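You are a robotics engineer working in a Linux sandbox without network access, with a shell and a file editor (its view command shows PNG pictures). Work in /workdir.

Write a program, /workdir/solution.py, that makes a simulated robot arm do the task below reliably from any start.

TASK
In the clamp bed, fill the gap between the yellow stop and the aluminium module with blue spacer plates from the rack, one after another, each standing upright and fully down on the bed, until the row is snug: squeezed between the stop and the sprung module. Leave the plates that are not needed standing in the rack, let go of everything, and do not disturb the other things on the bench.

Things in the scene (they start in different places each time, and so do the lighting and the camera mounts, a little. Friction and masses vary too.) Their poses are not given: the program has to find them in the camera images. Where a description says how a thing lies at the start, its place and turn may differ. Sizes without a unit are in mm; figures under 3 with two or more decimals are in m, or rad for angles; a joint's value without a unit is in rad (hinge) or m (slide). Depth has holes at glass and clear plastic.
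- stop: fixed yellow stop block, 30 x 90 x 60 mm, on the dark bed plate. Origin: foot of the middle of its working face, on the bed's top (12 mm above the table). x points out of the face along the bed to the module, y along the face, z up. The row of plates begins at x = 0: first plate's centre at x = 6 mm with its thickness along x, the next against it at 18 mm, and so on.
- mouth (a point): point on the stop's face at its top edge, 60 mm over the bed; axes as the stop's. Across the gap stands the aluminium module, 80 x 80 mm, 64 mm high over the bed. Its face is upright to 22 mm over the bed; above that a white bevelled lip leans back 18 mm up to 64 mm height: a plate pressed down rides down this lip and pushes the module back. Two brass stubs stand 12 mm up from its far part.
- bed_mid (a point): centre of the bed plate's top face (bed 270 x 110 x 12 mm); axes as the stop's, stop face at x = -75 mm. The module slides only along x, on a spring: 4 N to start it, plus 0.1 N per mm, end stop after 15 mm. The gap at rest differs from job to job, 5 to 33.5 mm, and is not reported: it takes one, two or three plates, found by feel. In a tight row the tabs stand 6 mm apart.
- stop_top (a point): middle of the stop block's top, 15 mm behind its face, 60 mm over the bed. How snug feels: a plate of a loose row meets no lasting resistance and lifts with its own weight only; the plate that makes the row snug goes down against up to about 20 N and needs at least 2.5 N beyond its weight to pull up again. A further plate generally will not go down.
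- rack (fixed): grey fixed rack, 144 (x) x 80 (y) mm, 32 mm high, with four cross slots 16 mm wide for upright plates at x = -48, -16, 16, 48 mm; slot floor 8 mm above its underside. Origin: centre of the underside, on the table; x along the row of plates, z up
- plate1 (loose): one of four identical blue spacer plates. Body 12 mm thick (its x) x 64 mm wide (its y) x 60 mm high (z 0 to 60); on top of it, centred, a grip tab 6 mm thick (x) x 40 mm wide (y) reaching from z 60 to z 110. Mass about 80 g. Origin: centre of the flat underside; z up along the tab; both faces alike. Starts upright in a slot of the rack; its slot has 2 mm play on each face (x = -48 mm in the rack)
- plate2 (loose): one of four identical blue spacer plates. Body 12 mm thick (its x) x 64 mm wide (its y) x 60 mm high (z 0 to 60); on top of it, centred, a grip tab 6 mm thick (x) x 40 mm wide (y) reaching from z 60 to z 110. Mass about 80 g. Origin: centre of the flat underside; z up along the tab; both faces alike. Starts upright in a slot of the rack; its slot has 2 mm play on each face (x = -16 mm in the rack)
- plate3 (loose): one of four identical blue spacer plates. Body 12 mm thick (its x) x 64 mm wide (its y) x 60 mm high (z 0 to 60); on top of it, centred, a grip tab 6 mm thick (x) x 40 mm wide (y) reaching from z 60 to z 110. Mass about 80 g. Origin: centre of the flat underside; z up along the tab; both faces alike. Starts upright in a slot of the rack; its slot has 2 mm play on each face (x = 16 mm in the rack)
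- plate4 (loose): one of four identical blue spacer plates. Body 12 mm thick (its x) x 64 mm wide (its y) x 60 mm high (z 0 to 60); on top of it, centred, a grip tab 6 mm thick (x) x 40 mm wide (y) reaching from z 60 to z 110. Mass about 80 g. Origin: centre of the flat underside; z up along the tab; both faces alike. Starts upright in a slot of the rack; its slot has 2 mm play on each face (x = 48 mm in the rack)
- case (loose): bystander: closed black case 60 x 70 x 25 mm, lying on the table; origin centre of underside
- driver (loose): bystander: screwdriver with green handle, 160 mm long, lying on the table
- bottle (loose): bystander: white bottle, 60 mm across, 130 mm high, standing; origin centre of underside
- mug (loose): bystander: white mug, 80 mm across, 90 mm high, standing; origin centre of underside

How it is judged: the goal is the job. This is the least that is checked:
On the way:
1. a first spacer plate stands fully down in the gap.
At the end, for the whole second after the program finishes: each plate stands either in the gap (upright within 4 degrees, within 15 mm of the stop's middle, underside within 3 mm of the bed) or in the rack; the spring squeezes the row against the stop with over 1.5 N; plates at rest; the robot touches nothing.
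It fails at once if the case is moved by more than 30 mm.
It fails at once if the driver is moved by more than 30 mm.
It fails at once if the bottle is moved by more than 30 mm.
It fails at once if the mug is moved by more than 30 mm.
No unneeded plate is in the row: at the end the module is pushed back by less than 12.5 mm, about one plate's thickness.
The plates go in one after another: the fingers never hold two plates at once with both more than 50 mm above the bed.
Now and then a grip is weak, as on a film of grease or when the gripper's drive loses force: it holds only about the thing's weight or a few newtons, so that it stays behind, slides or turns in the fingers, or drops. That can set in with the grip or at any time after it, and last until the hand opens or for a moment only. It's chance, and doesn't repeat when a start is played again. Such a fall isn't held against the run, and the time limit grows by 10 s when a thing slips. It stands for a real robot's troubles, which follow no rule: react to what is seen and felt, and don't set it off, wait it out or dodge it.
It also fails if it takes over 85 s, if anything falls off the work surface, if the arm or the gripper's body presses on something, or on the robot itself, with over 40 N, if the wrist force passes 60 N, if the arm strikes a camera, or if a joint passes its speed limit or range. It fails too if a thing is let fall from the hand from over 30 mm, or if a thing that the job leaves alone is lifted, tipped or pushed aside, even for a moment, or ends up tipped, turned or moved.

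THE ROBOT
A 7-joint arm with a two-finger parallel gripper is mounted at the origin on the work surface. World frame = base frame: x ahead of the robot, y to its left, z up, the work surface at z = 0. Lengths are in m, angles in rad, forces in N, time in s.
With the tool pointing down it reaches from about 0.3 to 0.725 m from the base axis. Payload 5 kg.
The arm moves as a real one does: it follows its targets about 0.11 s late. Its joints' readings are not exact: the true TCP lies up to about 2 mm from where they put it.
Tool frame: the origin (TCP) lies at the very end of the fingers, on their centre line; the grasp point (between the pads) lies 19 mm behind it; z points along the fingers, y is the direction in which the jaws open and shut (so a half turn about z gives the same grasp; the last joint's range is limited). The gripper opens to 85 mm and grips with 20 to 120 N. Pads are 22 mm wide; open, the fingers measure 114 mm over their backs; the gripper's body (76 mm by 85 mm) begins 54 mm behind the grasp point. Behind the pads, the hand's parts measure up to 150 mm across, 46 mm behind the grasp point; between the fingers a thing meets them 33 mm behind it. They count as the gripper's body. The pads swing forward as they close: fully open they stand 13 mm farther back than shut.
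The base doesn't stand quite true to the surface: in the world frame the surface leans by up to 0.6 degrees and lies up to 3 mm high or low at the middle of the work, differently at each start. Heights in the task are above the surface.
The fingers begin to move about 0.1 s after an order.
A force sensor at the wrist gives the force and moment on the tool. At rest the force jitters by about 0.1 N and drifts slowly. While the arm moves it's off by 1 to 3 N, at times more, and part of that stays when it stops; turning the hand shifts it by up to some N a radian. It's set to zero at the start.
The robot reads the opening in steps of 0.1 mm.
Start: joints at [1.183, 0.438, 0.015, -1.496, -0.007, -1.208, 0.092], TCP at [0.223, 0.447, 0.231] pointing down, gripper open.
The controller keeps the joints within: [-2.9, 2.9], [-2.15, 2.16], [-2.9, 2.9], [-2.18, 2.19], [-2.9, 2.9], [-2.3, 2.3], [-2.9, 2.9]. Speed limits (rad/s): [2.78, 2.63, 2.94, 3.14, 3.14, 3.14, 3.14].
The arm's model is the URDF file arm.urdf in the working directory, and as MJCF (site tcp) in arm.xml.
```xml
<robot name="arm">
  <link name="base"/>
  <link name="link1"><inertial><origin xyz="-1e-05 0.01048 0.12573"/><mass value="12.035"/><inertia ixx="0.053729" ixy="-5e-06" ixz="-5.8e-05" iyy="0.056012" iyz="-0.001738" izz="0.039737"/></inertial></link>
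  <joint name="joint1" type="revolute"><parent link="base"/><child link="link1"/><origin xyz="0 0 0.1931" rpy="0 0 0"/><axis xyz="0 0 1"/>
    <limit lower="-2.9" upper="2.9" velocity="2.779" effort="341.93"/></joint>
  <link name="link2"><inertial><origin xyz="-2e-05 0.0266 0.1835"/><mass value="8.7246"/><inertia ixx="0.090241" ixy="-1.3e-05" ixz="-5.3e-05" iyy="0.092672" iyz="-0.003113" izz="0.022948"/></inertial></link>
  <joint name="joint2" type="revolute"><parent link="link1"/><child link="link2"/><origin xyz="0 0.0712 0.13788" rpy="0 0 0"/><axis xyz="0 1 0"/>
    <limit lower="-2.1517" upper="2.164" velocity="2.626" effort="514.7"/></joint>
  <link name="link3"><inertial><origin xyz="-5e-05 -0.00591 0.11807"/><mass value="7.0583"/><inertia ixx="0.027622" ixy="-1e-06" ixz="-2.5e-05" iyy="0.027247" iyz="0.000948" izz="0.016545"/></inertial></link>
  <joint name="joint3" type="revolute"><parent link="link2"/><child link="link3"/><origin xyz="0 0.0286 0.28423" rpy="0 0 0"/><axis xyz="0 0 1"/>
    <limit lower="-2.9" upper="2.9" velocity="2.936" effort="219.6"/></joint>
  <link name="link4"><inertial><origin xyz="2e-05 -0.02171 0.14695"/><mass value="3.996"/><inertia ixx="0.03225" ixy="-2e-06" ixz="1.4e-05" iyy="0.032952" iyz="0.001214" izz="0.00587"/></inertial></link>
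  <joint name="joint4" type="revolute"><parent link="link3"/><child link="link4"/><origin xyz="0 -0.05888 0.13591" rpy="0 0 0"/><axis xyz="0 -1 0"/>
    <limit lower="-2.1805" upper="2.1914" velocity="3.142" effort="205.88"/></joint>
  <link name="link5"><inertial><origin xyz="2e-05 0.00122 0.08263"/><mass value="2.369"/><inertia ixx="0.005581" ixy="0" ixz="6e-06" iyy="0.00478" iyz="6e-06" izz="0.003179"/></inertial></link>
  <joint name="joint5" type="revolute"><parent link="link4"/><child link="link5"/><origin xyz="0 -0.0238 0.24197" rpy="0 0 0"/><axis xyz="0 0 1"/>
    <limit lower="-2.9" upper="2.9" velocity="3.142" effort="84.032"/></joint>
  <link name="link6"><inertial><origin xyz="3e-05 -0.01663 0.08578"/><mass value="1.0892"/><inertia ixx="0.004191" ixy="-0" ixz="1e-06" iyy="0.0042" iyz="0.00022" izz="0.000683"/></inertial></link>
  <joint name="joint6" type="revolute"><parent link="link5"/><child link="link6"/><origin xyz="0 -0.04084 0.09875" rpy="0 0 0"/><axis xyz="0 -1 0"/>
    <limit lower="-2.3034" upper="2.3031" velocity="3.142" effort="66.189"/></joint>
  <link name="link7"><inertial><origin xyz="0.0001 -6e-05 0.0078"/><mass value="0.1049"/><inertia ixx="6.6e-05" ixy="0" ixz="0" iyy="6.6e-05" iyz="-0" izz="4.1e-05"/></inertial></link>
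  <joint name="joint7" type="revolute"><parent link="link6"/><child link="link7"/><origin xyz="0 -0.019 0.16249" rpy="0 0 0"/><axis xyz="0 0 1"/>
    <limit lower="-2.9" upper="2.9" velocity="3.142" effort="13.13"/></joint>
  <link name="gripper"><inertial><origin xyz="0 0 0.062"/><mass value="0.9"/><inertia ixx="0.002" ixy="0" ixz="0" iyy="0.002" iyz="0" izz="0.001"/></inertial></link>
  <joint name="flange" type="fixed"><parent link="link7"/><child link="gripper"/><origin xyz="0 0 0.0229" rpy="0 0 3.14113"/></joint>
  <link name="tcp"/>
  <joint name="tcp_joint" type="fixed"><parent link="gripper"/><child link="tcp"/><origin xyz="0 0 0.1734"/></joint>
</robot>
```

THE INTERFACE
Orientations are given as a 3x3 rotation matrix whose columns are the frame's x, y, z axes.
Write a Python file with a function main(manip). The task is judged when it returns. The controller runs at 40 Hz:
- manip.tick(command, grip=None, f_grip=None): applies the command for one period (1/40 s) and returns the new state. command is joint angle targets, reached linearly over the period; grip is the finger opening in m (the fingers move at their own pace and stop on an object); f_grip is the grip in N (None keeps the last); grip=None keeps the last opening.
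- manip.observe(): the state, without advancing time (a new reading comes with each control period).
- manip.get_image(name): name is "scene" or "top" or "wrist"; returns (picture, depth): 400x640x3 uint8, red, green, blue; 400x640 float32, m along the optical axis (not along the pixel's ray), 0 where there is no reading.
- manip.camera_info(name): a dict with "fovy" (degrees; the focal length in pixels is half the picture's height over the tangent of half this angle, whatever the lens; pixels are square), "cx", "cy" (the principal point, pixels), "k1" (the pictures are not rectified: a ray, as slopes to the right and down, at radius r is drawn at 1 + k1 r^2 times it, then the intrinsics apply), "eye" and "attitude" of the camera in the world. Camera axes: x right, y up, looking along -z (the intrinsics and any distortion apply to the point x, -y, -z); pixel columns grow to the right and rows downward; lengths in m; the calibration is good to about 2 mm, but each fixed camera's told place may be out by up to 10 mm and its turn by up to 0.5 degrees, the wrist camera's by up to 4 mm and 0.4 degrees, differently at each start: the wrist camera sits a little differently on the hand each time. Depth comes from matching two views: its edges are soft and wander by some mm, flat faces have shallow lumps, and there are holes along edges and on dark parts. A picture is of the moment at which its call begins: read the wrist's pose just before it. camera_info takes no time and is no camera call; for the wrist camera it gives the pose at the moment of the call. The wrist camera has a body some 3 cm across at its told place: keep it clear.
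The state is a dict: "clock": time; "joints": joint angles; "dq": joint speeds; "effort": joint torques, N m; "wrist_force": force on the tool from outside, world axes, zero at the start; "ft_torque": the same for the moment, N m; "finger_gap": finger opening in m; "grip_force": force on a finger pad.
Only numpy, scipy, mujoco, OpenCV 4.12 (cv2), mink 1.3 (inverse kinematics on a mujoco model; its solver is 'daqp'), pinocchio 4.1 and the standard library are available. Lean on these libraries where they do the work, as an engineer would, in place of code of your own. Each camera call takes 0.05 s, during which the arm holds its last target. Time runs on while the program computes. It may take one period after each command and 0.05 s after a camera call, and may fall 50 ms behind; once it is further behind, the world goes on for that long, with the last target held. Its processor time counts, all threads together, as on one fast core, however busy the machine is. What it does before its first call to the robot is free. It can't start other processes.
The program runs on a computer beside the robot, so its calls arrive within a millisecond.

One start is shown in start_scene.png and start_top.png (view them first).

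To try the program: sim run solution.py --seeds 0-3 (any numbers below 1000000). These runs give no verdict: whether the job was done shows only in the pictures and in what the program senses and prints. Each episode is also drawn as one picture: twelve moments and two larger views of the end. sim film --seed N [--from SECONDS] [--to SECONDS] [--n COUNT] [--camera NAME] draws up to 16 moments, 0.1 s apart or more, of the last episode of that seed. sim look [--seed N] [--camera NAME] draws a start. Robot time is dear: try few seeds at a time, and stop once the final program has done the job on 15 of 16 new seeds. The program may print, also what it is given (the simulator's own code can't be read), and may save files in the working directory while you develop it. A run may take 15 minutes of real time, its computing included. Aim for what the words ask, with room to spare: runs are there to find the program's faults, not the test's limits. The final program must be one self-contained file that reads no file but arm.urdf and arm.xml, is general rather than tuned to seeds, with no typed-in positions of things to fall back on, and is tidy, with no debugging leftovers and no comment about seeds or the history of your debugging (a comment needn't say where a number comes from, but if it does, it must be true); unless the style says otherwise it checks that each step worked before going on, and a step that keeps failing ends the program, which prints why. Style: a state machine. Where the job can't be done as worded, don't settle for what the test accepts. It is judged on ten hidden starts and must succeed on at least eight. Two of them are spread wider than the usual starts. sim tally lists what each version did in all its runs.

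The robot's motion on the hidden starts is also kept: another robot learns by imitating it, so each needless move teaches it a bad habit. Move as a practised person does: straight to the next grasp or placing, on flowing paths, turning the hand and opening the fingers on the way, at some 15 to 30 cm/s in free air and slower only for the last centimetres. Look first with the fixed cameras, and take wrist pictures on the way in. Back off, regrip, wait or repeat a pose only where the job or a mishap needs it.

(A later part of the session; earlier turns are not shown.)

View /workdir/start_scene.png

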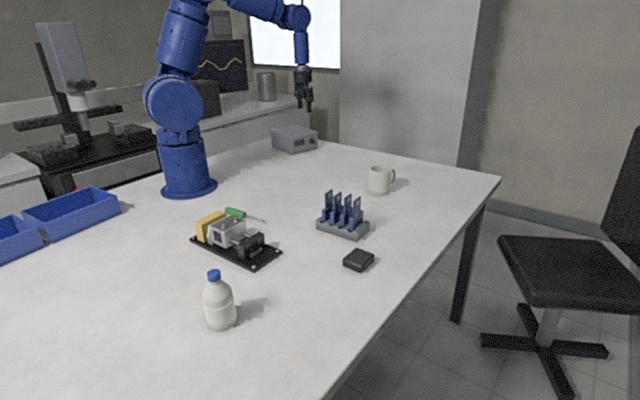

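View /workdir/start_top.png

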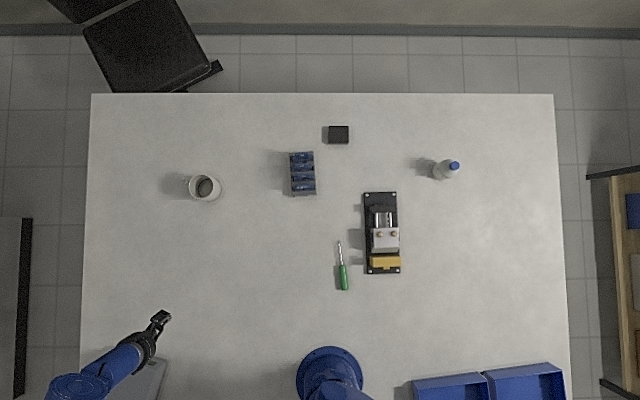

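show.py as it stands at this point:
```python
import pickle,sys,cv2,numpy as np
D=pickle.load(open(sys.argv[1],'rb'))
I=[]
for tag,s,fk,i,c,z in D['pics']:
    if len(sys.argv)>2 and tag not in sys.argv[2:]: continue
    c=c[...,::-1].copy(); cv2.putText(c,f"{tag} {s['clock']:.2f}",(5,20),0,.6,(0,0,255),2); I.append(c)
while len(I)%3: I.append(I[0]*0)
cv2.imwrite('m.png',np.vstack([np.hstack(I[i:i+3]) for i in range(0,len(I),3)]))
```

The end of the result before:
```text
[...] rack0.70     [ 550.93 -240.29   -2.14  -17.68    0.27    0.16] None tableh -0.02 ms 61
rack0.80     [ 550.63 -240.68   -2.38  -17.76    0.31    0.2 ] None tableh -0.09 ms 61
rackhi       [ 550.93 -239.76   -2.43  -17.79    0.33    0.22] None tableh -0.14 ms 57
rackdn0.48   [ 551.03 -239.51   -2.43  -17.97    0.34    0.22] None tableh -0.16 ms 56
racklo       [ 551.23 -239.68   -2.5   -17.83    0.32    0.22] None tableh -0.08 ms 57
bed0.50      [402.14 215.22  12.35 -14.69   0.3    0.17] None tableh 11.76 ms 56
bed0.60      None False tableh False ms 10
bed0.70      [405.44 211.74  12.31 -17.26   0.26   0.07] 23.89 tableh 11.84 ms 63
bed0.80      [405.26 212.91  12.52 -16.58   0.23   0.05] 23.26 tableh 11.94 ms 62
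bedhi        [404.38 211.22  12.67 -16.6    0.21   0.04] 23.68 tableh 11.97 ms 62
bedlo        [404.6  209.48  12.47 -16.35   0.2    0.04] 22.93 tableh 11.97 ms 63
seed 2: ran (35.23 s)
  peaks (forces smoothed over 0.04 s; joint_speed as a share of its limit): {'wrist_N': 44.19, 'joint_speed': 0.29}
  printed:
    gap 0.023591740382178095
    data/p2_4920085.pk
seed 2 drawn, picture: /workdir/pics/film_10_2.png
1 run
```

```bash
cd /workdir; cat > a3.py <<'E'
import pickle,sys
exec(open('part1.py').read())
np.set_printoptions(precision=2,suppress=True,linewidth=170,floatmode='fixed')
D=pickle.load(open(sys.argv[1],'rb'))
m=mujoco.MjModel.from_xml_path('arm.xml');d=mujoco.MjData(m)
def fk(q):
    d.qpos[:]=q;mujoco.mj_kinematics(m,d);T=shift(*d.site_xpos[0]);T[:3,:3]=d.site_xmat[0].reshape(3,3);return T
S=D['stops'][0]; G=shift(x=.005,z=.08)@DOWN
for n,(tag,q,g,s) in enumerate(D['log']):
    if n%(2 if 'grip' in tag else 3)==0 and tag[:-1] not in('fetch','carry'):
        c=(inv(S)@fk(q)@inv(G))[:3,3]*1000; p=(inv(S)@fk(s['joints'])@inv(G))[:3,3]*1000
        print(tag,'%.2f'%s['clock'],c[[0,2]],p[[0,2]],s['wrist_force']@S[:3,:3],'%.2f'%(s['ft_torque']@S[:3,1]),'%.1f %.0f'%(s['finger_gap']*1000,s['grip_force']))
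E
python a3.py data/p2_4920085.pk; python show.py data/p2_4920085.pk
```

View /workdir/m.png

```text
grip0 4.12 [311.10  -5.18] [309.53  -4.71] [-0.68 -0.74 -0.21] 0.01 61.9 0
grip0 4.17 [311.10  -5.18] [309.92  -5.43] [-0.95 -0.66  0.01] -0.00 61.9 0
grip0 4.22 [311.10  -5.18] [310.34  -5.41] [-0.33 -0.34  0.23] -0.01 59.6 0
grip0 4.28 [311.10  -5.18] [310.54  -5.42] [-0.13 -0.38  0.34] 0.00 52.5 0
grip0 4.33 [311.10  -5.18] [310.66  -5.42] [ 0.01 -0.44  0.22] 0.00 45.1 0
grip0 4.38 [311.10  -5.18] [310.89  -5.26] [-1.43  2.03 23.91] 0.30 38.3 77
grip0 4.42 [311.10  -5.18] [310.88  -5.24] [-0.47  2.34 21.72] 0.21 38.2 80
grip0 4.47 [311.10  -5.18] [310.87  -5.24] [-0.45  2.56 22.43] 0.21 38.2 80
grip0 4.53 [311.10  -5.18] [310.89  -5.23] [-0.32  2.56 22.36] 0.22 38.2 80
grip0 4.58 [311.10  -5.18] [310.88  -5.24] [-0.37  2.68 22.47] 0.22 38.2 80
grip0 4.62 [311.10  -5.18] [310.87  -5.24] [-0.34  2.56 22.33] 0.22 38.2 80
grip0 4.67 [311.10  -5.18] [310.88  -5.23] [-0.37  2.50 22.44] 0.22 38.2 80
ins0 7.75 [ 10.04 100.71] [  7.62 115.42] [-0.78 -0.78 -2.13] 0.08 38.1 81
ins0 7.83 [10.00 89.95] [  8.70 106.14] [-0.92 -1.52  0.52] -0.01 38.1 81
ins0 7.90 [10.00 80.70] [ 9.82 96.08] [-1.25 -2.12 -0.35] -0.02 38.1 81
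ins0 7.97 [10.00 72.77] [ 9.99 86.08] [-0.79 -0.93 -0.28] -0.00 38.1 81
ins0 8.05 [ 9.95 65.64] [10.07 77.27] [-0.40  0.27 -0.04] 0.00 38.1 81
ins0 8.12 [ 9.73 59.50] [10.32 69.53] [ 0.07 -0.01  0.56] -0.01 38.1 81
ins0 8.20 [ 9.27 54.73] [10.16 62.61] [ 0.12 -0.69 -0.61] -0.01 38.1 81
ins0 8.28 [ 8.64 50.92] [ 9.63 56.80] [-0.72 -0.70 -0.89] -0.01 38.1 81
ins0 8.35 [ 8.05 47.44] [ 9.06 52.33] [-0.23 -0.14 -0.80] -0.00 38.1 81
ins0 8.43 [ 7.67 44.13] [ 8.62 48.85] [ 0.84 -0.80 -0.78] 0.01 38.1 81
ins0 8.50 [ 7.52 41.02] [ 8.29 45.74] [ 0.48 -1.11 -0.86] 0.01 38.1 81
ins0 8.57 [ 7.50 38.00] [ 8.08 42.66] [ 0.03 -0.95 -1.51] 0.00 38.1 81
ins0 8.65 [ 7.50 35.00] [ 8.03 39.52] [ 0.20 -0.81 -0.50] 0.00 38.1 81
ins0 8.72 [ 7.50 32.00] [ 7.74 36.30] [ 0.89 -0.29 -1.92] 0.00 38.1 81
ins0 8.80 [ 7.50 29.00] [ 7.59 33.12] [ 0.40 -0.73 -0.22] 0.00 38.1 81
ins0 8.88 [ 7.50 26.00] [ 7.53 30.02] [ 0.15 -0.53 -0.68] 0.00 38.1 81
ins0 8.95 [ 7.50 23.00] [ 7.51 26.99] [-0.56 -0.45 -1.19] -0.00 38.1 81
ins0 9.03 [ 7.50 20.00] [ 7.52 23.99] [-0.51 -1.11 -0.77] 0.00 38.1 81
ins0 9.10 [ 7.50 17.00] [ 7.55 21.02] [-0.37 -0.51 -0.45] -0.00 38.1 81
ins0 9.18 [ 7.50 14.00] [ 7.56 18.01] [ 0.09 -0.57 -1.21] -0.00 38.1 81
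ins0 9.25 [ 7.50 11.00] [ 7.56 15.01] [ 0.06  0.05 -0.98] 0.00 38.1 81
ins0 9.32 [7.50 8.07] [ 7.59 12.01] [ 0.19 -0.19 -0.63] 0.00 38.1 81
ins0 9.40 [7.50 5.56] [7.57 9.04] [-0.32 -0.07 -0.22] -0.01 38.1 81
ins0 9.47 [7.50 3.82] [7.47 6.30] [ 0.29 -0.31 -0.66] 0.00 38.1 81
ins0 9.55 [7.50 2.77] [7.34 4.15] [ 0.04 -0.62 -1.07] 0.00 38.1 81
ins0 9.62 [7.50 2.00] [7.34 2.82] [-0.49 -0.73 -0.30] -0.00 38.1 81
ins0 9.70 [7.50 1.25] [7.51 2.14] [ 0.13 -0.56 -0.31] -0.01 38.1 81
ins0 9.78 [7.50 0.50] [7.70 1.66] [-0.21 -0.59 -0.45] 0.01 38.1 81
ins0 9.85 [ 7.50 -0.25] [7.78 1.07] [-0.29 -0.25 -0.52] -0.01 38.1 81
ins0 9.93 [ 7.50 -1.00] [7.85 0.39] [-0.46  0.47 11.20] 0.08 38.1 82
hold0 10.00 [ 7.50 -1.25] [8.15 0.19] [-1.79 -1.55 43.10] 0.49 38.1 85
hold0 10.07 [ 7.50 -1.25] [8.21 0.19] [-1.93 -3.13 43.57] 0.54 38.1 85
hold0 10.15 [ 7.50 -1.25] [8.22 0.18] [-1.96 -3.53 43.75] 0.55 38.1 85
hold0 10.22 [ 7.50 -1.25] [8.23 0.19] [-1.94 -3.64 43.78] 0.55 38.1 85
hold0 10.30 [ 7.50 -1.25] [8.24 0.18] [-1.95 -3.71 43.81] 0.55 38.1 85
up0 10.43 [ 7.50 -1.25] [8.23 0.18] [-2.03 -3.70 43.83] 0.55 38.1 85
up0 10.50 [ 7.50 -1.21] [8.23 0.18] [-2.00 -3.70 43.85] 0.56 38.1 85
up0 10.57 [ 7.50 -1.01] [8.23 0.18] [-1.89 -3.68 43.82] 0.55 38.1 85
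up0 10.65 [ 7.50 -0.61] [8.23 0.18] [-1.98 -3.72 43.85] 0.56 38.1 85
up0 10.72 [ 7.50 -0.05] [8.24 0.19] [-1.95 -3.62 43.83] 0.56 38.1 85
up0 10.80 [7.49 0.55] [8.24 0.18] [-2.01 -3.72 43.95] 0.56 38.1 85
up0 10.88 [7.49 1.15] [8.22 0.18] [-2.01 -3.79 43.83] 0.56 38.1 85
up0 10.95 [7.49 1.75] [8.24 0.19] [-1.98 -3.74 43.92] 0.56 38.1 85
up0 11.03 [7.49 2.35] [8.23 0.18] [-1.96 -3.69 43.95] 0.56 38.1 85
up0 11.10 [7.48 2.95] [8.23 0.18] [-2.00 -3.67 43.84] 0.56 38.1 85
up0 11.18 [7.48 3.55] [8.24 0.18] [-1.98 -3.77 43.88] 0.56 38.1 85
up0 11.25 [7.48 4.11] [8.22 0.18] [-2.04 -3.67 43.75] 0.56 38.1 85
up0 11.32 [7.48 4.51] [8.04 0.20] [-1.13  1.62 41.43] 0.36 38.1 85
up0 11.40 [7.48 4.71] [8.05 0.20] [-1.04  1.66 41.44] 0.35 38.1 85
up0 11.47 [7.48 4.75] [7.89 0.20] [-0.70  4.86 40.20] 0.23 38.1 85
up0 11.55 [7.48 4.75] [7.87 0.20] [-0.34  5.29 40.07] 0.21 38.1 85
up0 11.62 [7.48 4.75] [7.87 0.20] [-0.25  5.31 39.99] 0.21 38.1 85
up0 11.70 [7.48 4.75] [7.88 0.21] [-0.38  5.23 40.01] 0.21 38.1 85
left0 11.78 [7.48 4.75] [7.87 0.20] [-0.40  5.29 40.03] 0.21 38.1 85
left0 11.85 [7.46 4.75] [7.88 0.20] [-0.34  5.24 40.09] 0.21 38.1 85
left0 11.93 [7.36 4.75] [7.88 0.21] [-0.32  5.19 40.06] 0.21 38.1 85
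left0 12.00 [7.16 4.75] [7.88 0.20] [-0.29  5.25 40.03] 0.22 38.1 85
left0 12.07 [6.88 4.75] [7.89 0.21] [-0.33  5.23 39.92] 0.21 38.1 85
left0 12.15 [6.58 4.75] [7.86 0.32] [-0.23  3.55 21.92] 0.11 38.1 83
left0 12.22 [6.28 4.75] [7.85 0.35] [-0.16  2.65 16.74] 0.09 38.1 82
left0 12.30 [5.98 4.75] [7.84 0.35] [-0.10  2.04 16.88] 0.08 38.1 82
left0 12.38 [5.68 4.75] [7.84 0.35] [-0.08  2.07 16.72] 0.07 38.1 82
left0 12.45 [5.38 4.75] [7.84 0.35] [ 0.03  1.74 16.72] 0.07 38.1 82
left0 12.53 [5.08 4.75] [7.84 0.35] [ 0.06  1.48 16.57] 0.05 38.1 82
left0 12.60 [4.78 4.75] [7.76 0.45] [ 0.21 -0.08  3.20] -0.06 38.1 81
left0 12.68 [4.48 4.75] [7.20 0.42] [0.94 0.37 7.34] -0.28 38.1 81
left0 12.75 [4.18 4.75] [6.65 0.42] [ 1.29 -0.06  6.14] -0.28 38.1 81
left0 12.82 [3.88 4.75] [6.21 0.42] [ 0.92 -0.06  5.22] -0.26 38.1 81
left0 12.90 [3.58 4.75] [5.79 0.40] [ 0.70 -0.03  5.96] -0.27 38.1 81
left0 12.97 [3.28 4.75] [5.53 0.44] [5.32 0.32 1.68] -1.15 38.1 81
left0 13.05 [3.18 4.75] [5.24 0.71] [ 7.76 -0.28 -3.51] -1.74 38.1 80
left0 13.12 [3.18 4.75] [5.10 1.11] [ 9.28 -1.32 -3.71] -2.08 38.1 81
left0 13.20 [3.18 4.75] [5.15 1.34] [ 8.70 -1.69 -3.72] -1.97 38.1 81
left0 13.28 [3.18 4.75] [5.15 1.36] [ 8.61 -1.50 -3.41] -1.97 38.1 81
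right0 13.35 [3.18 4.75] [5.14 1.36] [ 8.59 -1.61 -3.52] -1.96 38.1 81
right0 13.43 [3.22 4.75] [5.15 1.35] [ 8.64 -1.56 -3.37] -1.97 38.1 81
right0 13.50 [3.35 4.75] [5.16 1.36] [ 8.66 -1.54 -3.37] -1.98 38.1 81
right0 13.57 [3.59 4.75] [5.15 1.36] [ 8.63 -1.56 -3.41] -1.97 38.1 81
right0 13.65 [3.88 4.75] [5.15 1.36] [ 8.62 -1.51 -3.36] -1.97 38.1 81
right0 13.72 [4.18 4.75] [5.15 1.35] [ 8.64 -1.55 -3.44] -1.97 38.1 81
right0 13.80 [4.48 4.75] [5.14 1.35] [ 8.62 -1.56 -3.41] -1.97 38.1 81
right0 13.88 [4.78 4.75] [5.15 1.36] [ 8.60 -1.53 -3.41] -1.98 38.1 81
right0 13.95 [5.08 4.75] [5.14 1.35] [ 8.62 -1.54 -3.45] -1.96 38.1 81
right0 14.03 [5.38 4.75] [5.15 1.36] [ 8.63 -1.49 -3.43] -1.97 38.1 81
right0 14.10 [5.68 4.75] [5.14 1.35] [ 8.72 -1.56 -3.37] -1.97 38.1 81
right0 14.18 [5.98 4.75] [5.15 1.35] [ 8.60 -1.52 -3.38] -1.97 38.1 81
right0 14.25 [6.28 4.75] [5.14 1.35] [ 8.72 -1.49 -3.41] -1.97 38.1 81
right0 14.32 [6.58 4.75] [5.15 1.36] [ 8.62 -1.46 -3.46] -1.97 38.1 81
right0 14.40 [6.88 4.75] [5.15 1.35] [ 8.67 -1.56 -3.46] -1.97 38.1 81
right0 14.47 [7.18 4.75] [5.16 1.36] [ 8.66 -1.33 -3.53] -1.96 38.1 81
right0 14.55 [7.48 4.75] [5.25 1.43] [ 7.14 -3.10 -2.84] -1.70 38.1 81
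right0 14.62 [7.78 4.75] [5.32 1.68] [ 6.43 -1.70 -2.47] -1.51 38.1 81
right0 14.70 [8.08 4.75] [5.43 1.88] [ 5.50 -1.64 -2.07] -1.24 38.1 81
right0 14.78 [8.38 4.75] [5.62 2.02] [ 3.13  0.29 -1.70] -0.78 38.1 81
right0 14.85 [8.68 4.75] [5.76 2.45] [ 0.99 -0.09 -1.47] -0.29 38.1 81
right0 14.93 [8.98 4.75] [6.53 3.14] [-1.03 -0.45 -0.69] -0.00 38.1 81
right0 15.00 [9.28 4.75] [7.83 3.77] [-0.60 -0.39 -0.59] -0.01 38.1 81
right0 15.07 [9.58 4.75] [8.81 4.24] [-0.42 -0.16 -0.56] -0.01 38.1 81
right0 15.15 [9.78 4.75] [9.51 4.57] [-0.65 -0.13 -0.47] -0.01 38.1 81
right0 15.22 [9.78 4.75] [10.02  4.84] [-0.46 -0.20 -0.57] -0.01 38.1 81
right0 15.30 [9.78 4.75] [10.22  4.98] [-0.48 -0.24 -0.59] -0.00 38.1 81
right0 15.38 [9.78 4.75] [10.24  5.03] [-0.54 -0.12 -0.68] -0.01 38.1 81
down0 15.45 [9.78 4.75] [10.24  5.06] [-0.35 -0.27 -0.48] 0.00 38.1 81
down0 15.53 [9.72 4.75] [10.28  5.10] [-0.46 -0.27 -0.48] 0.00 38.1 81
down0 15.60 [9.48 4.75] [10.29  5.11] [-0.60 -0.25 -0.52] -0.00 38.1 81
down0 15.68 [8.96 4.75] [10.29  5.11] [-0.46 -0.10 -0.45] -0.01 38.1 81
down0 15.75 [8.25 4.75] [10.29  5.12] [-0.58 -0.17 -0.51] -0.01 38.1 81
down0 15.82 [7.52 4.73] [10.30  5.11] [-0.47 -0.13 -0.43] -0.01 38.1 81
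down0 15.90 [6.92 4.56] [10.28  5.11] [-0.49 -0.09 -0.53] -0.00 38.1 81
down0 15.97 [6.59 4.14] [10.11  5.06] [ 0.18 -0.05 -0.34] -0.03 38.1 81
down0 16.05 [6.49 3.49] [8.58 4.45] [-0.33 -0.35 -0.20] -0.01 38.1 81
down0 16.12 [6.49 2.75] [6.64 3.69] [-0.60 -0.43 -0.79] 0.00 38.1 81
down0 16.20 [6.49 2.00] [6.00 3.13] [ 0.16 -0.62 -0.92] 0.00 38.1 81
down0 16.27 [6.49 1.25] [6.12 2.81] [ 0.12 -0.65 -0.82] -0.00 38.1 81
down0 16.35 [6.49 0.50] [6.42 2.59] [ 0.38 -0.34 -0.43] -0.00 38.1 81
down0 16.43 [ 6.50 -0.25] [6.71 2.34] [ 0.12 -0.29 -0.91] -0.00 38.1 81
down0 16.50 [ 6.50 -0.50] [6.91 1.90] [ 0.41 -0.44 -0.73] -0.01 38.1 81
down0 16.57 [ 6.50 -0.50] [6.69 1.01] [-0.00 -0.57 -0.74] -0.00 38.1 81
down0 16.65 [ 6.50 -0.50] [6.61 0.35] [-0.54  2.48 20.71] 0.15 38.1 83
rel0 16.73 [ 6.50 -0.50] [6.69 0.27] [-0.69  2.12 28.67] 0.22 38.1 84
rel0 16.80 [ 6.50 -0.50] [6.52 0.15] [ 0.17 -0.14  0.85] -0.04 44.0 0
rel0 16.88 [ 6.50 -0.50] [ 6.43 -0.01] [-0.31 -0.76  0.08] -0.00 55.0 0
rel0 16.95 [ 6.50 -0.50] [ 6.36 -0.16] [-0.14 -0.62  0.07] 0.00 61.8 0
rel0 17.07 [ 6.50 -0.06] [ 6.26 -0.38] [-0.05 -0.47 -0.11] -0.00 61.9 0
rel0 17.15 [6.48 3.14] [ 6.27 -0.38] [-0.28 -0.47 -0.19] -0.00 61.9 0
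rel0 17.23 [ 6.45 11.41] [ 6.23 -0.38] [ 0.57  0.52 -0.50] -0.06 61.9 0
rel0 17.30 [ 6.41 24.20] [2.19 1.84] [-0.46 -0.67 -0.85] 0.02 61.9 0
rel0 17.38 [ 6.35 38.79] [ 0.43 11.14] [-1.05  1.42 -0.78] 0.01 61.9 0
rel0 17.45 [ 6.30 53.53] [ 1.59 25.81] [ 0.24  0.42 -2.18] -0.01 61.9 0
grip1 20.27 [279.11  -5.13] [277.80  -5.40] [-0.22 -0.13 -0.88] 0.00 61.9 0
grip1 20.32 [279.11  -5.13] [278.15  -5.82] [ 0.07 -0.72 -0.09] -0.01 61.9 0
grip1 20.38 [279.11  -5.13] [278.48  -5.79] [-0.12 -0.48 -0.64] 0.00 59.6 0
grip1 20.43 [279.11  -5.13] [278.65  -5.78] [-0.30 -0.52 -0.12] -0.00 52.5 0
grip1 20.48 [279.11  -5.13] [278.76  -5.78] [-0.10 -0.38 -0.10] 0.01 45.1 0
grip1 20.52 [279.11  -5.13] [278.93  -5.66] [-2.10  3.98 20.88] 0.30 38.3 78
grip1 20.57 [279.11  -5.13] [278.93  -5.62] [-0.48  1.89 15.04] 0.15 38.2 79
grip1 20.62 [279.11  -5.13] [278.91  -5.61] [-0.41  2.19 15.62] 0.14 38.2 79
grip1 20.68 [279.11  -5.13] [278.92  -5.61] [-0.31  1.87 14.93] 0.14 38.2 79
grip1 20.73 [279.11  -5.13] [278.91  -5.61] [-0.22  1.68 14.74] 0.14 38.2 79
grip1 20.77 [279.11  -5.13] [278.91  -5.61] [-0.36  1.67 14.77] 0.13 38.2 79
grip1 20.82 [279.11  -5.13] [278.91  -5.61] [-0.41  1.66 14.90] 0.13 38.2 79
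ins1 23.75 [ 22.00 100.71] [ 18.94 115.75] [-0.29  1.12 -0.53] 0.08 38.1 81
ins1 23.82 [22.00 89.95] [ 20.79 106.20] [ 0.59 -1.05  0.60] -0.03 38.1 81
ins1 23.90 [22.00 80.70] [22.53 96.16] [-0.76 -0.48  0.06] -0.03 38.1 81
ins1 23.98 [22.00 72.77] [22.90 86.18] [-0.76 -1.79 -1.29] -0.01 38.1 81
ins1 24.05 [21.95 65.64] [22.85 77.37] [ 0.13 -1.63 -1.07] -0.02 38.1 81
ins1 24.12 [21.73 59.50] [22.45 69.51] [ 0.52  0.41 -0.71] -0.00 38.1 81
ins1 24.20 [21.27 54.73] [22.08 62.55] [ 0.37 -0.93  0.19] -0.01 38.1 81
ins1 24.27 [20.64 50.92] [21.46 56.74] [ 0.00 -1.23 -1.04] -0.01 38.1 81
ins1 24.35 [20.05 47.44] [20.84 52.29] [-0.62 -1.20 -0.68] -0.00 38.1 81
ins1 24.43 [19.67 44.13] [20.34 48.81] [-0.49 -0.71 -0.73] -0.00 38.1 81
ins1 24.50 [19.52 41.02] [19.96 45.69] [-0.07 -0.93 -0.43] -0.00 38.1 81
ins1 24.57 [19.50 38.00] [19.74 42.61] [ 0.26 -0.86 -0.55] 0.00 38.1 81
ins1 24.65 [19.50 35.00] [19.69 39.47] [ 0.61 -0.89 -0.80] -0.00 38.1 81
ins1 24.73 [19.50 32.00] [19.67 36.29] [-0.16 -1.13 -1.42] -0.01 38.1 81
ins1 24.80 [19.50 29.00] [19.62 33.13] [-0.31 -0.16 -1.19] -0.01 38.1 81
ins1 24.88 [19.50 26.00] [19.57 30.03] [ 0.13 -0.17 -0.19] -0.00 38.1 81
ins1 24.95 [19.50 23.00] [19.56 27.00] [ 0.04  0.53 -1.18] 0.01 38.1 81
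ins1 25.02 [19.50 20.00] [19.36 24.01] [-2.59  0.41  0.56] 0.60 38.1 81
ins1 25.10 [19.50 17.00] [19.24 21.03] [-3.33 -1.13  0.66] 0.86 38.1 81
ins1 25.18 [19.50 14.00] [19.30 18.02] [-2.98  0.27  0.68] 0.88 38.1 81
ins1 25.25 [19.50 11.00] [19.30 14.96] [-3.16 -0.36  0.09] 0.90 38.1 81
ins1 25.32 [19.50  8.07] [19.34 11.94] [-4.33 -0.62 -0.22] 0.95 38.1 81
ins1 25.40 [19.50  5.56] [19.35  8.97] [-3.95  0.01  0.51] 0.97 38.1 81
ins1 25.48 [19.50  3.82] [19.32  6.25] [-4.86 -0.44  1.05] 0.95 38.1 81
ins1 25.55 [19.50  2.77] [19.26  4.13] [-3.89 -0.42  1.12] 0.93 38.1 81
ins1 25.62 [19.50  2.00] [19.26  2.81] [-4.16 -0.28  1.09] 0.95 38.1 81
ins1 25.70 [19.50  1.25] [19.38  2.12] [-4.38 -0.88  1.17] 1.02 38.1 81
ins1 25.77 [19.50  0.50] [19.51  1.62] [-4.33 -0.89  0.92] 1.05 38.1 81
ins1 25.85 [19.50 -0.25] [19.64  1.03] [-4.22 -0.58  0.86] 1.05 38.1 81
ins1 25.93 [19.50 -1.00] [19.71  0.31] [-3.74 -0.29  0.78] 1.05 38.1 81
hold1 26.00 [19.50 -1.50] [20.08 -0.09] [-5.46  1.53 34.04] 1.53 38.1 84
hold1 26.07 [19.50 -1.50] [20.24 -0.15] [-6.04  0.19 39.41] 1.65 38.1 85
hold1 26.15 [19.50 -1.50] [20.28 -0.14] [-6.06 -0.22 39.26] 1.68 38.1 85
hold1 26.23 [19.50 -1.50] [20.28 -0.15] [-6.16 -0.45 39.46] 1.69 38.1 85
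hold1 26.30 [19.50 -1.50] [20.29 -0.14] [-6.13 -0.50 39.42] 1.69 38.1 85
hold1 26.38 [19.50 -1.50] [20.29 -0.15] [-6.14 -0.52 39.41] 1.69 38.1 85
up1 26.50 [19.50 -1.48] [20.29 -0.15] [-6.15 -0.51 39.27] 1.70 38.1 85
up1 26.57 [19.50 -1.35] [20.29 -0.15] [-6.04 -0.50 39.35] 1.69 38.1 85
up1 26.65 [19.50 -1.02] [20.29 -0.15] [-6.11 -0.60 39.36] 1.69 38.1 85
up1 26.73 [19.50 -0.49] [20.29 -0.15] [-6.23 -0.66 39.27] 1.69 38.1 85
up1 26.80 [19.49  0.10] [20.29 -0.15] [-6.19 -0.53 39.32] 1.69 38.1 85
up1 26.88 [19.49  0.70] [20.29 -0.15] [-6.16 -0.63 39.35] 1.69 38.1 85
up1 26.95 [19.49  1.30] [20.29 -0.15] [-6.20 -0.61 39.35] 1.69 38.1 85
up1 27.02 [19.49  1.90] [20.29 -0.15] [-6.13 -0.63 39.31] 1.69 38.1 85
up1 27.10 [19.49  2.50] [20.29 -0.14] [-6.13 -0.50 39.39] 1.69 38.1 85
up1 27.18 [19.48  3.10] [20.28 -0.15] [-6.16 -0.60 39.31] 1.69 38.1 85
up1 27.25 [19.48  3.68] [20.29 -0.15] [-6.11 -0.60 39.40] 1.68 38.1 85
up1 27.32 [19.48  4.15] [20.12 -0.13] [-5.86  2.72 38.36] 1.56 38.1 85
up1 27.40 [19.48  4.42] [20.00 -0.12] [-5.61  4.57 38.55] 1.48 38.1 85
up1 27.48 [19.48  4.49] [19.91 -0.12] [-5.19  5.65 38.65] 1.42 38.1 85
up1 27.55 [19.48  4.50] [19.88 -0.11] [-5.20  6.07 38.93] 1.39 38.1 85
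up1 27.62 [19.48  4.50] [19.85 -0.11] [-5.08  6.21 38.88] 1.39 38.1 85
up1 27.70 [19.48  4.50] [19.86 -0.11] [-5.11  6.23 38.99] 1.39 38.1 85
up1 27.77 [19.48  4.50] [19.86 -0.11] [-5.10  6.36 38.97] 1.38 38.1 85
left1 27.85 [19.47  4.50] [19.86 -0.11] [-5.08  6.32 39.02] 1.39 38.1 85
left1 27.93 [19.40  4.50] [19.86 -0.11] [-5.06  6.37 38.84] 1.37 38.1 85
left1 28.00 [19.24  4.50] [19.86 -0.11] [-5.08  6.41 38.91] 1.39 38.1 85
left1 28.07 [18.97  4.50] [19.85 -0.11] [-5.10  6.37 39.00] 1.38 38.1 85
left1 28.15 [18.68  4.50] [19.86 -0.11] [-5.02  6.12 38.86] 1.37 38.1 85
left1 28.23 [18.38  4.50] [19.84  0.01] [-4.57  3.04 21.73] 1.25 38.1 83
left1 28.30 [18.08  4.50] [19.85  0.06] [-4.78  1.96 16.96] 1.22 38.1 83
left1 28.38 [17.78  4.50] [19.84  0.06] [-4.72  2.09 16.84] 1.21 38.1 83
left1 28.45 [17.48  4.50] [19.84  0.05] [-4.80  2.09 16.84] 1.22 38.1 83
left1 28.52 [17.18  4.50] [19.85  0.06] [-4.68  1.93 16.88] 1.21 38.1 83
left1 28.60 [16.88  4.50] [19.84  0.08] [-4.58  1.47 13.22] 1.18 38.1 82
left1 28.68 [16.58  4.50] [19.57  0.16] [-3.20  2.71  8.93] 0.97 38.1 82
left1 28.75 [16.28  4.50] [18.98  0.17] [-2.61  1.95  6.38] 0.70 38.1 81
left1 28.82 [15.98  4.50] [18.46  0.16] [-1.88  2.08  7.03] 0.53 38.1 81
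left1 28.90 [15.68  4.50] [18.11  0.17] [-1.22  2.33  5.49] 0.27 38.1 81
left1 28.98 [15.38  4.50] [17.90  0.21] [ 5.50  3.11 -0.98] -0.95 38.1 81
left1 29.05 [15.18  4.50] [17.61  0.49] [ 8.37  0.95 -6.31] -1.62 38.1 81
left1 29.12 [15.18  4.50] [17.42  0.84] [10.27  0.11 -7.71] -2.09 38.1 81
left1 29.20 [15.18  4.50] [17.41  1.02] [10.21 -0.56 -7.39] -2.10 38.1 81
left1 29.27 [15.18  4.50] [17.40  1.03] [10.39 -0.40 -7.66] -2.12 38.1 81
right1 29.35 [15.18  4.50] [17.41  1.03] [10.26 -0.39 -7.48] -2.13 38.1 81
right1 29.43 [15.20  4.50] [17.40  1.03] [10.38 -0.41 -7.51] -2.12 38.1 81
right1 29.50 [15.30  4.50] [17.41  1.03] [10.33 -0.35 -7.52] -2.12 38.1 81
right1 29.57 [15.50  4.50] [17.40  1.02] [10.31 -0.46 -7.56] -2.12 38.1 81
right1 29.65 [15.78  4.50] [17.41  1.03] [10.38 -0.47 -7.42] -2.13 38.1 81
right1 29.73 [16.08  4.50] [17.41  1.03] [10.19 -0.42 -7.41] -2.11 38.1 81
right1 29.80 [16.38  4.50] [17.41  1.03] [10.28 -0.38 -7.55] -2.12 38.1 81
right1 29.88 [16.68  4.50] [17.42  1.03] [10.29 -0.51 -7.48] -2.12 38.1 81
right1 29.95 [16.98  4.50] [17.41  1.03] [10.22 -0.39 -7.44] -2.12 38.1 81
right1 30.02 [17.28  4.50] [17.41  1.03] [10.23 -0.51 -7.57] -2.12 38.1 81
right1 30.10 [17.58  4.50] [17.41  1.03] [10.27 -0.36 -7.57] -2.12 38.1 81
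right1 30.18 [17.88  4.50] [17.42  1.02] [10.25 -0.34 -7.48] -2.12 38.1 81
right1 30.25 [18.18  4.50] [17.42  1.03] [10.21 -0.37 -7.50] -2.13 38.1 81
right1 30.32 [18.48  4.50] [17.41  1.02] [10.40 -0.43 -7.46] -2.12 38.1 81
right1 30.40 [18.78  4.50] [17.41  1.02] [10.35 -0.46 -7.59] -2.13 38.1 81
right1 30.48 [19.08  4.50] [17.42  1.03] [10.24 -0.45 -7.53] -2.12 38.1 81
right1 30.55 [19.38  4.50] [17.49  1.08] [ 9.31 -2.28 -7.06] -1.90 38.1 81
right1 30.62 [19.68  4.50] [17.76  1.25] [ 6.49 -4.92 -4.57] -1.30 38.1 81
right1 30.70 [19.98  4.50] [17.77  1.40] [ 6.01 -3.19 -5.77] -1.26 38.1 81
right1 30.77 [20.28  4.50] [17.89  1.58] [ 4.59 -2.36 -5.20] -0.90 38.1 81
right1 30.85 [20.58  4.50] [18.02  1.80] [ 0.25  0.78 -3.48] -0.05 38.1 81
right1 30.93 [20.88  4.50] [18.29  2.39] [-1.80 -0.28 -2.78] 0.37 38.1 81
right1 31.00 [21.18  4.50] [19.13  3.10] [-3.59 -0.61 -2.03] 0.87 38.1 82
right1 31.07 [21.48  4.50] [20.02  3.63] [-4.21 -0.28 -2.45] 1.08 38.1 82
right1 31.15 [21.78  4.50] [20.88  4.03] [-4.36 -0.40 -2.26] 1.09 38.1 82
right1 31.23 [21.78  4.50] [21.55  4.36] [-4.16 -0.99 -2.29] 1.10 38.1 82
right1 31.30 [21.78  4.50] [21.95  4.58] [-4.26 -0.94 -2.17] 1.10 38.1 82
right1 31.38 [21.78  4.50] [22.05  4.68] [-4.42 -0.91 -2.09] 1.11 38.1 82
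right1 31.45 [21.78  4.50] [22.08  4.72] [-4.45 -0.94 -2.25] 1.12 38.1 82
down1 31.52 [21.75  4.50] [22.12  4.77] [-4.45 -1.04 -2.23] 1.12 38.1 82
down1 31.60 [21.59  4.50] [21.96  4.76] [-4.24 -2.14 -0.89] 1.10 38.1 82
down1 31.68 [21.16  4.50] [21.62  4.69] [-4.51 -1.88 -0.24] 1.11 38.1 82
down1 31.75 [20.50  4.50] [21.52  4.67] [-4.36 -2.00 -0.53] 1.12 38.1 82
down1 31.82 [19.75  4.49] [21.51  4.66] [-4.52 -1.82 -0.57] 1.11 38.1 82
down1 31.90 [19.09  4.39] [21.53  4.67] [-4.48 -1.87 -0.58] 1.11 38.1 82
down1 31.98 [18.67  4.06] [21.52  4.67] [-4.45 -1.81 -0.62] 1.10 38.1 82
down1 32.05 [18.50  3.48] [20.70  4.34] [-4.20  0.99  0.51] 1.02 38.1 82
down1 32.12 [18.48  2.75] [18.90  3.63] [-3.35 -0.07 -0.00] 0.68 38.1 82
down1 32.20 [18.49  2.00] [18.37  3.00] [-2.24 -1.41  0.90] 0.41 38.1 82
down1 32.27 [18.49  1.25] [18.31  2.60] [-1.79 -2.07  0.95] 0.38 38.1 82
down1 32.35 [18.49  0.50] [18.47  2.30] [-2.09 -1.88  0.81] 0.48 38.1 82
down1 32.42 [18.50 -0.25] [18.68  2.05] [-2.71 -2.23  0.47] 0.61 38.1 82
down1 32.50 [18.50 -0.75] [18.90  1.81] [-3.61 -2.37  0.49] 0.72 38.1 82
down1 32.58 [18.50 -0.75] [19.01  1.37] [-3.73 -0.98  1.21] 0.79 38.1 82
down1 32.65 [18.50 -0.75] [18.93  0.68] [-3.63 -0.47  0.69] 0.72 38.1 82
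rel1 32.73 [18.50 -0.75] [18.88  0.15] [-3.76  2.28 17.01] 0.81 38.1 84
rel1 32.80 [18.50 -0.75] [18.77 -0.11] [-1.03 -1.35 -1.01] 0.06 40.6 0
rel1 32.88 [18.50 -0.75] [18.81 -0.14] [-0.46 -0.25  0.29] -0.02 51.3 0
rel1 32.95 [18.50 -0.75] [18.73 -0.31] [-0.40 -0.36  0.18] -0.00 61.4 0
rel1 33.08 [18.50 -0.61] [18.62 -0.55] [-0.34 -0.44  0.21] 0.00 61.9 0
rel1 33.15 [18.49  1.34] [18.60 -0.59] [-0.36 -0.43  0.25] -0.01 61.9 0
rel1 33.23 [18.47  7.83] [18.60 -0.59] [-0.44 -0.42  0.06] 0.00 61.9 0
rel1 33.30 [18.42 19.40] [16.05  0.21] [-0.01 -0.20 -2.20] -0.02 61.9 0
rel1 33.38 [18.37 33.75] [12.48  6.99] [-1.07 -1.00 -1.50] 0.02 61.9 0
rel1 33.45 [18.31 48.53] [13.16 20.42] [-0.59 -0.90  0.48] -0.00 61.9 0
rel1 33.58 [18.26 63.18] [16.59 45.56] [-0.11  0.03  0.85] -0.02 61.9 0
rel1 33.65 [18.21 76.01] [16.15 55.70] [-1.01 -0.39 -0.52] -0.01 61.9 0
rel1 33.73 [18.18 84.30] [15.05 66.17] [-0.82 -1.64 -0.91] 0.02 61.9 0
rel1 33.80 [18.17 87.52] [15.99 76.30] [-0.71 -0.16  0.70] -0.01 61.9 0
rel1 33.88 [18.17 87.96] [17.02 83.20] [-1.32 -0.89  0.63] -0.01 61.9 0
```

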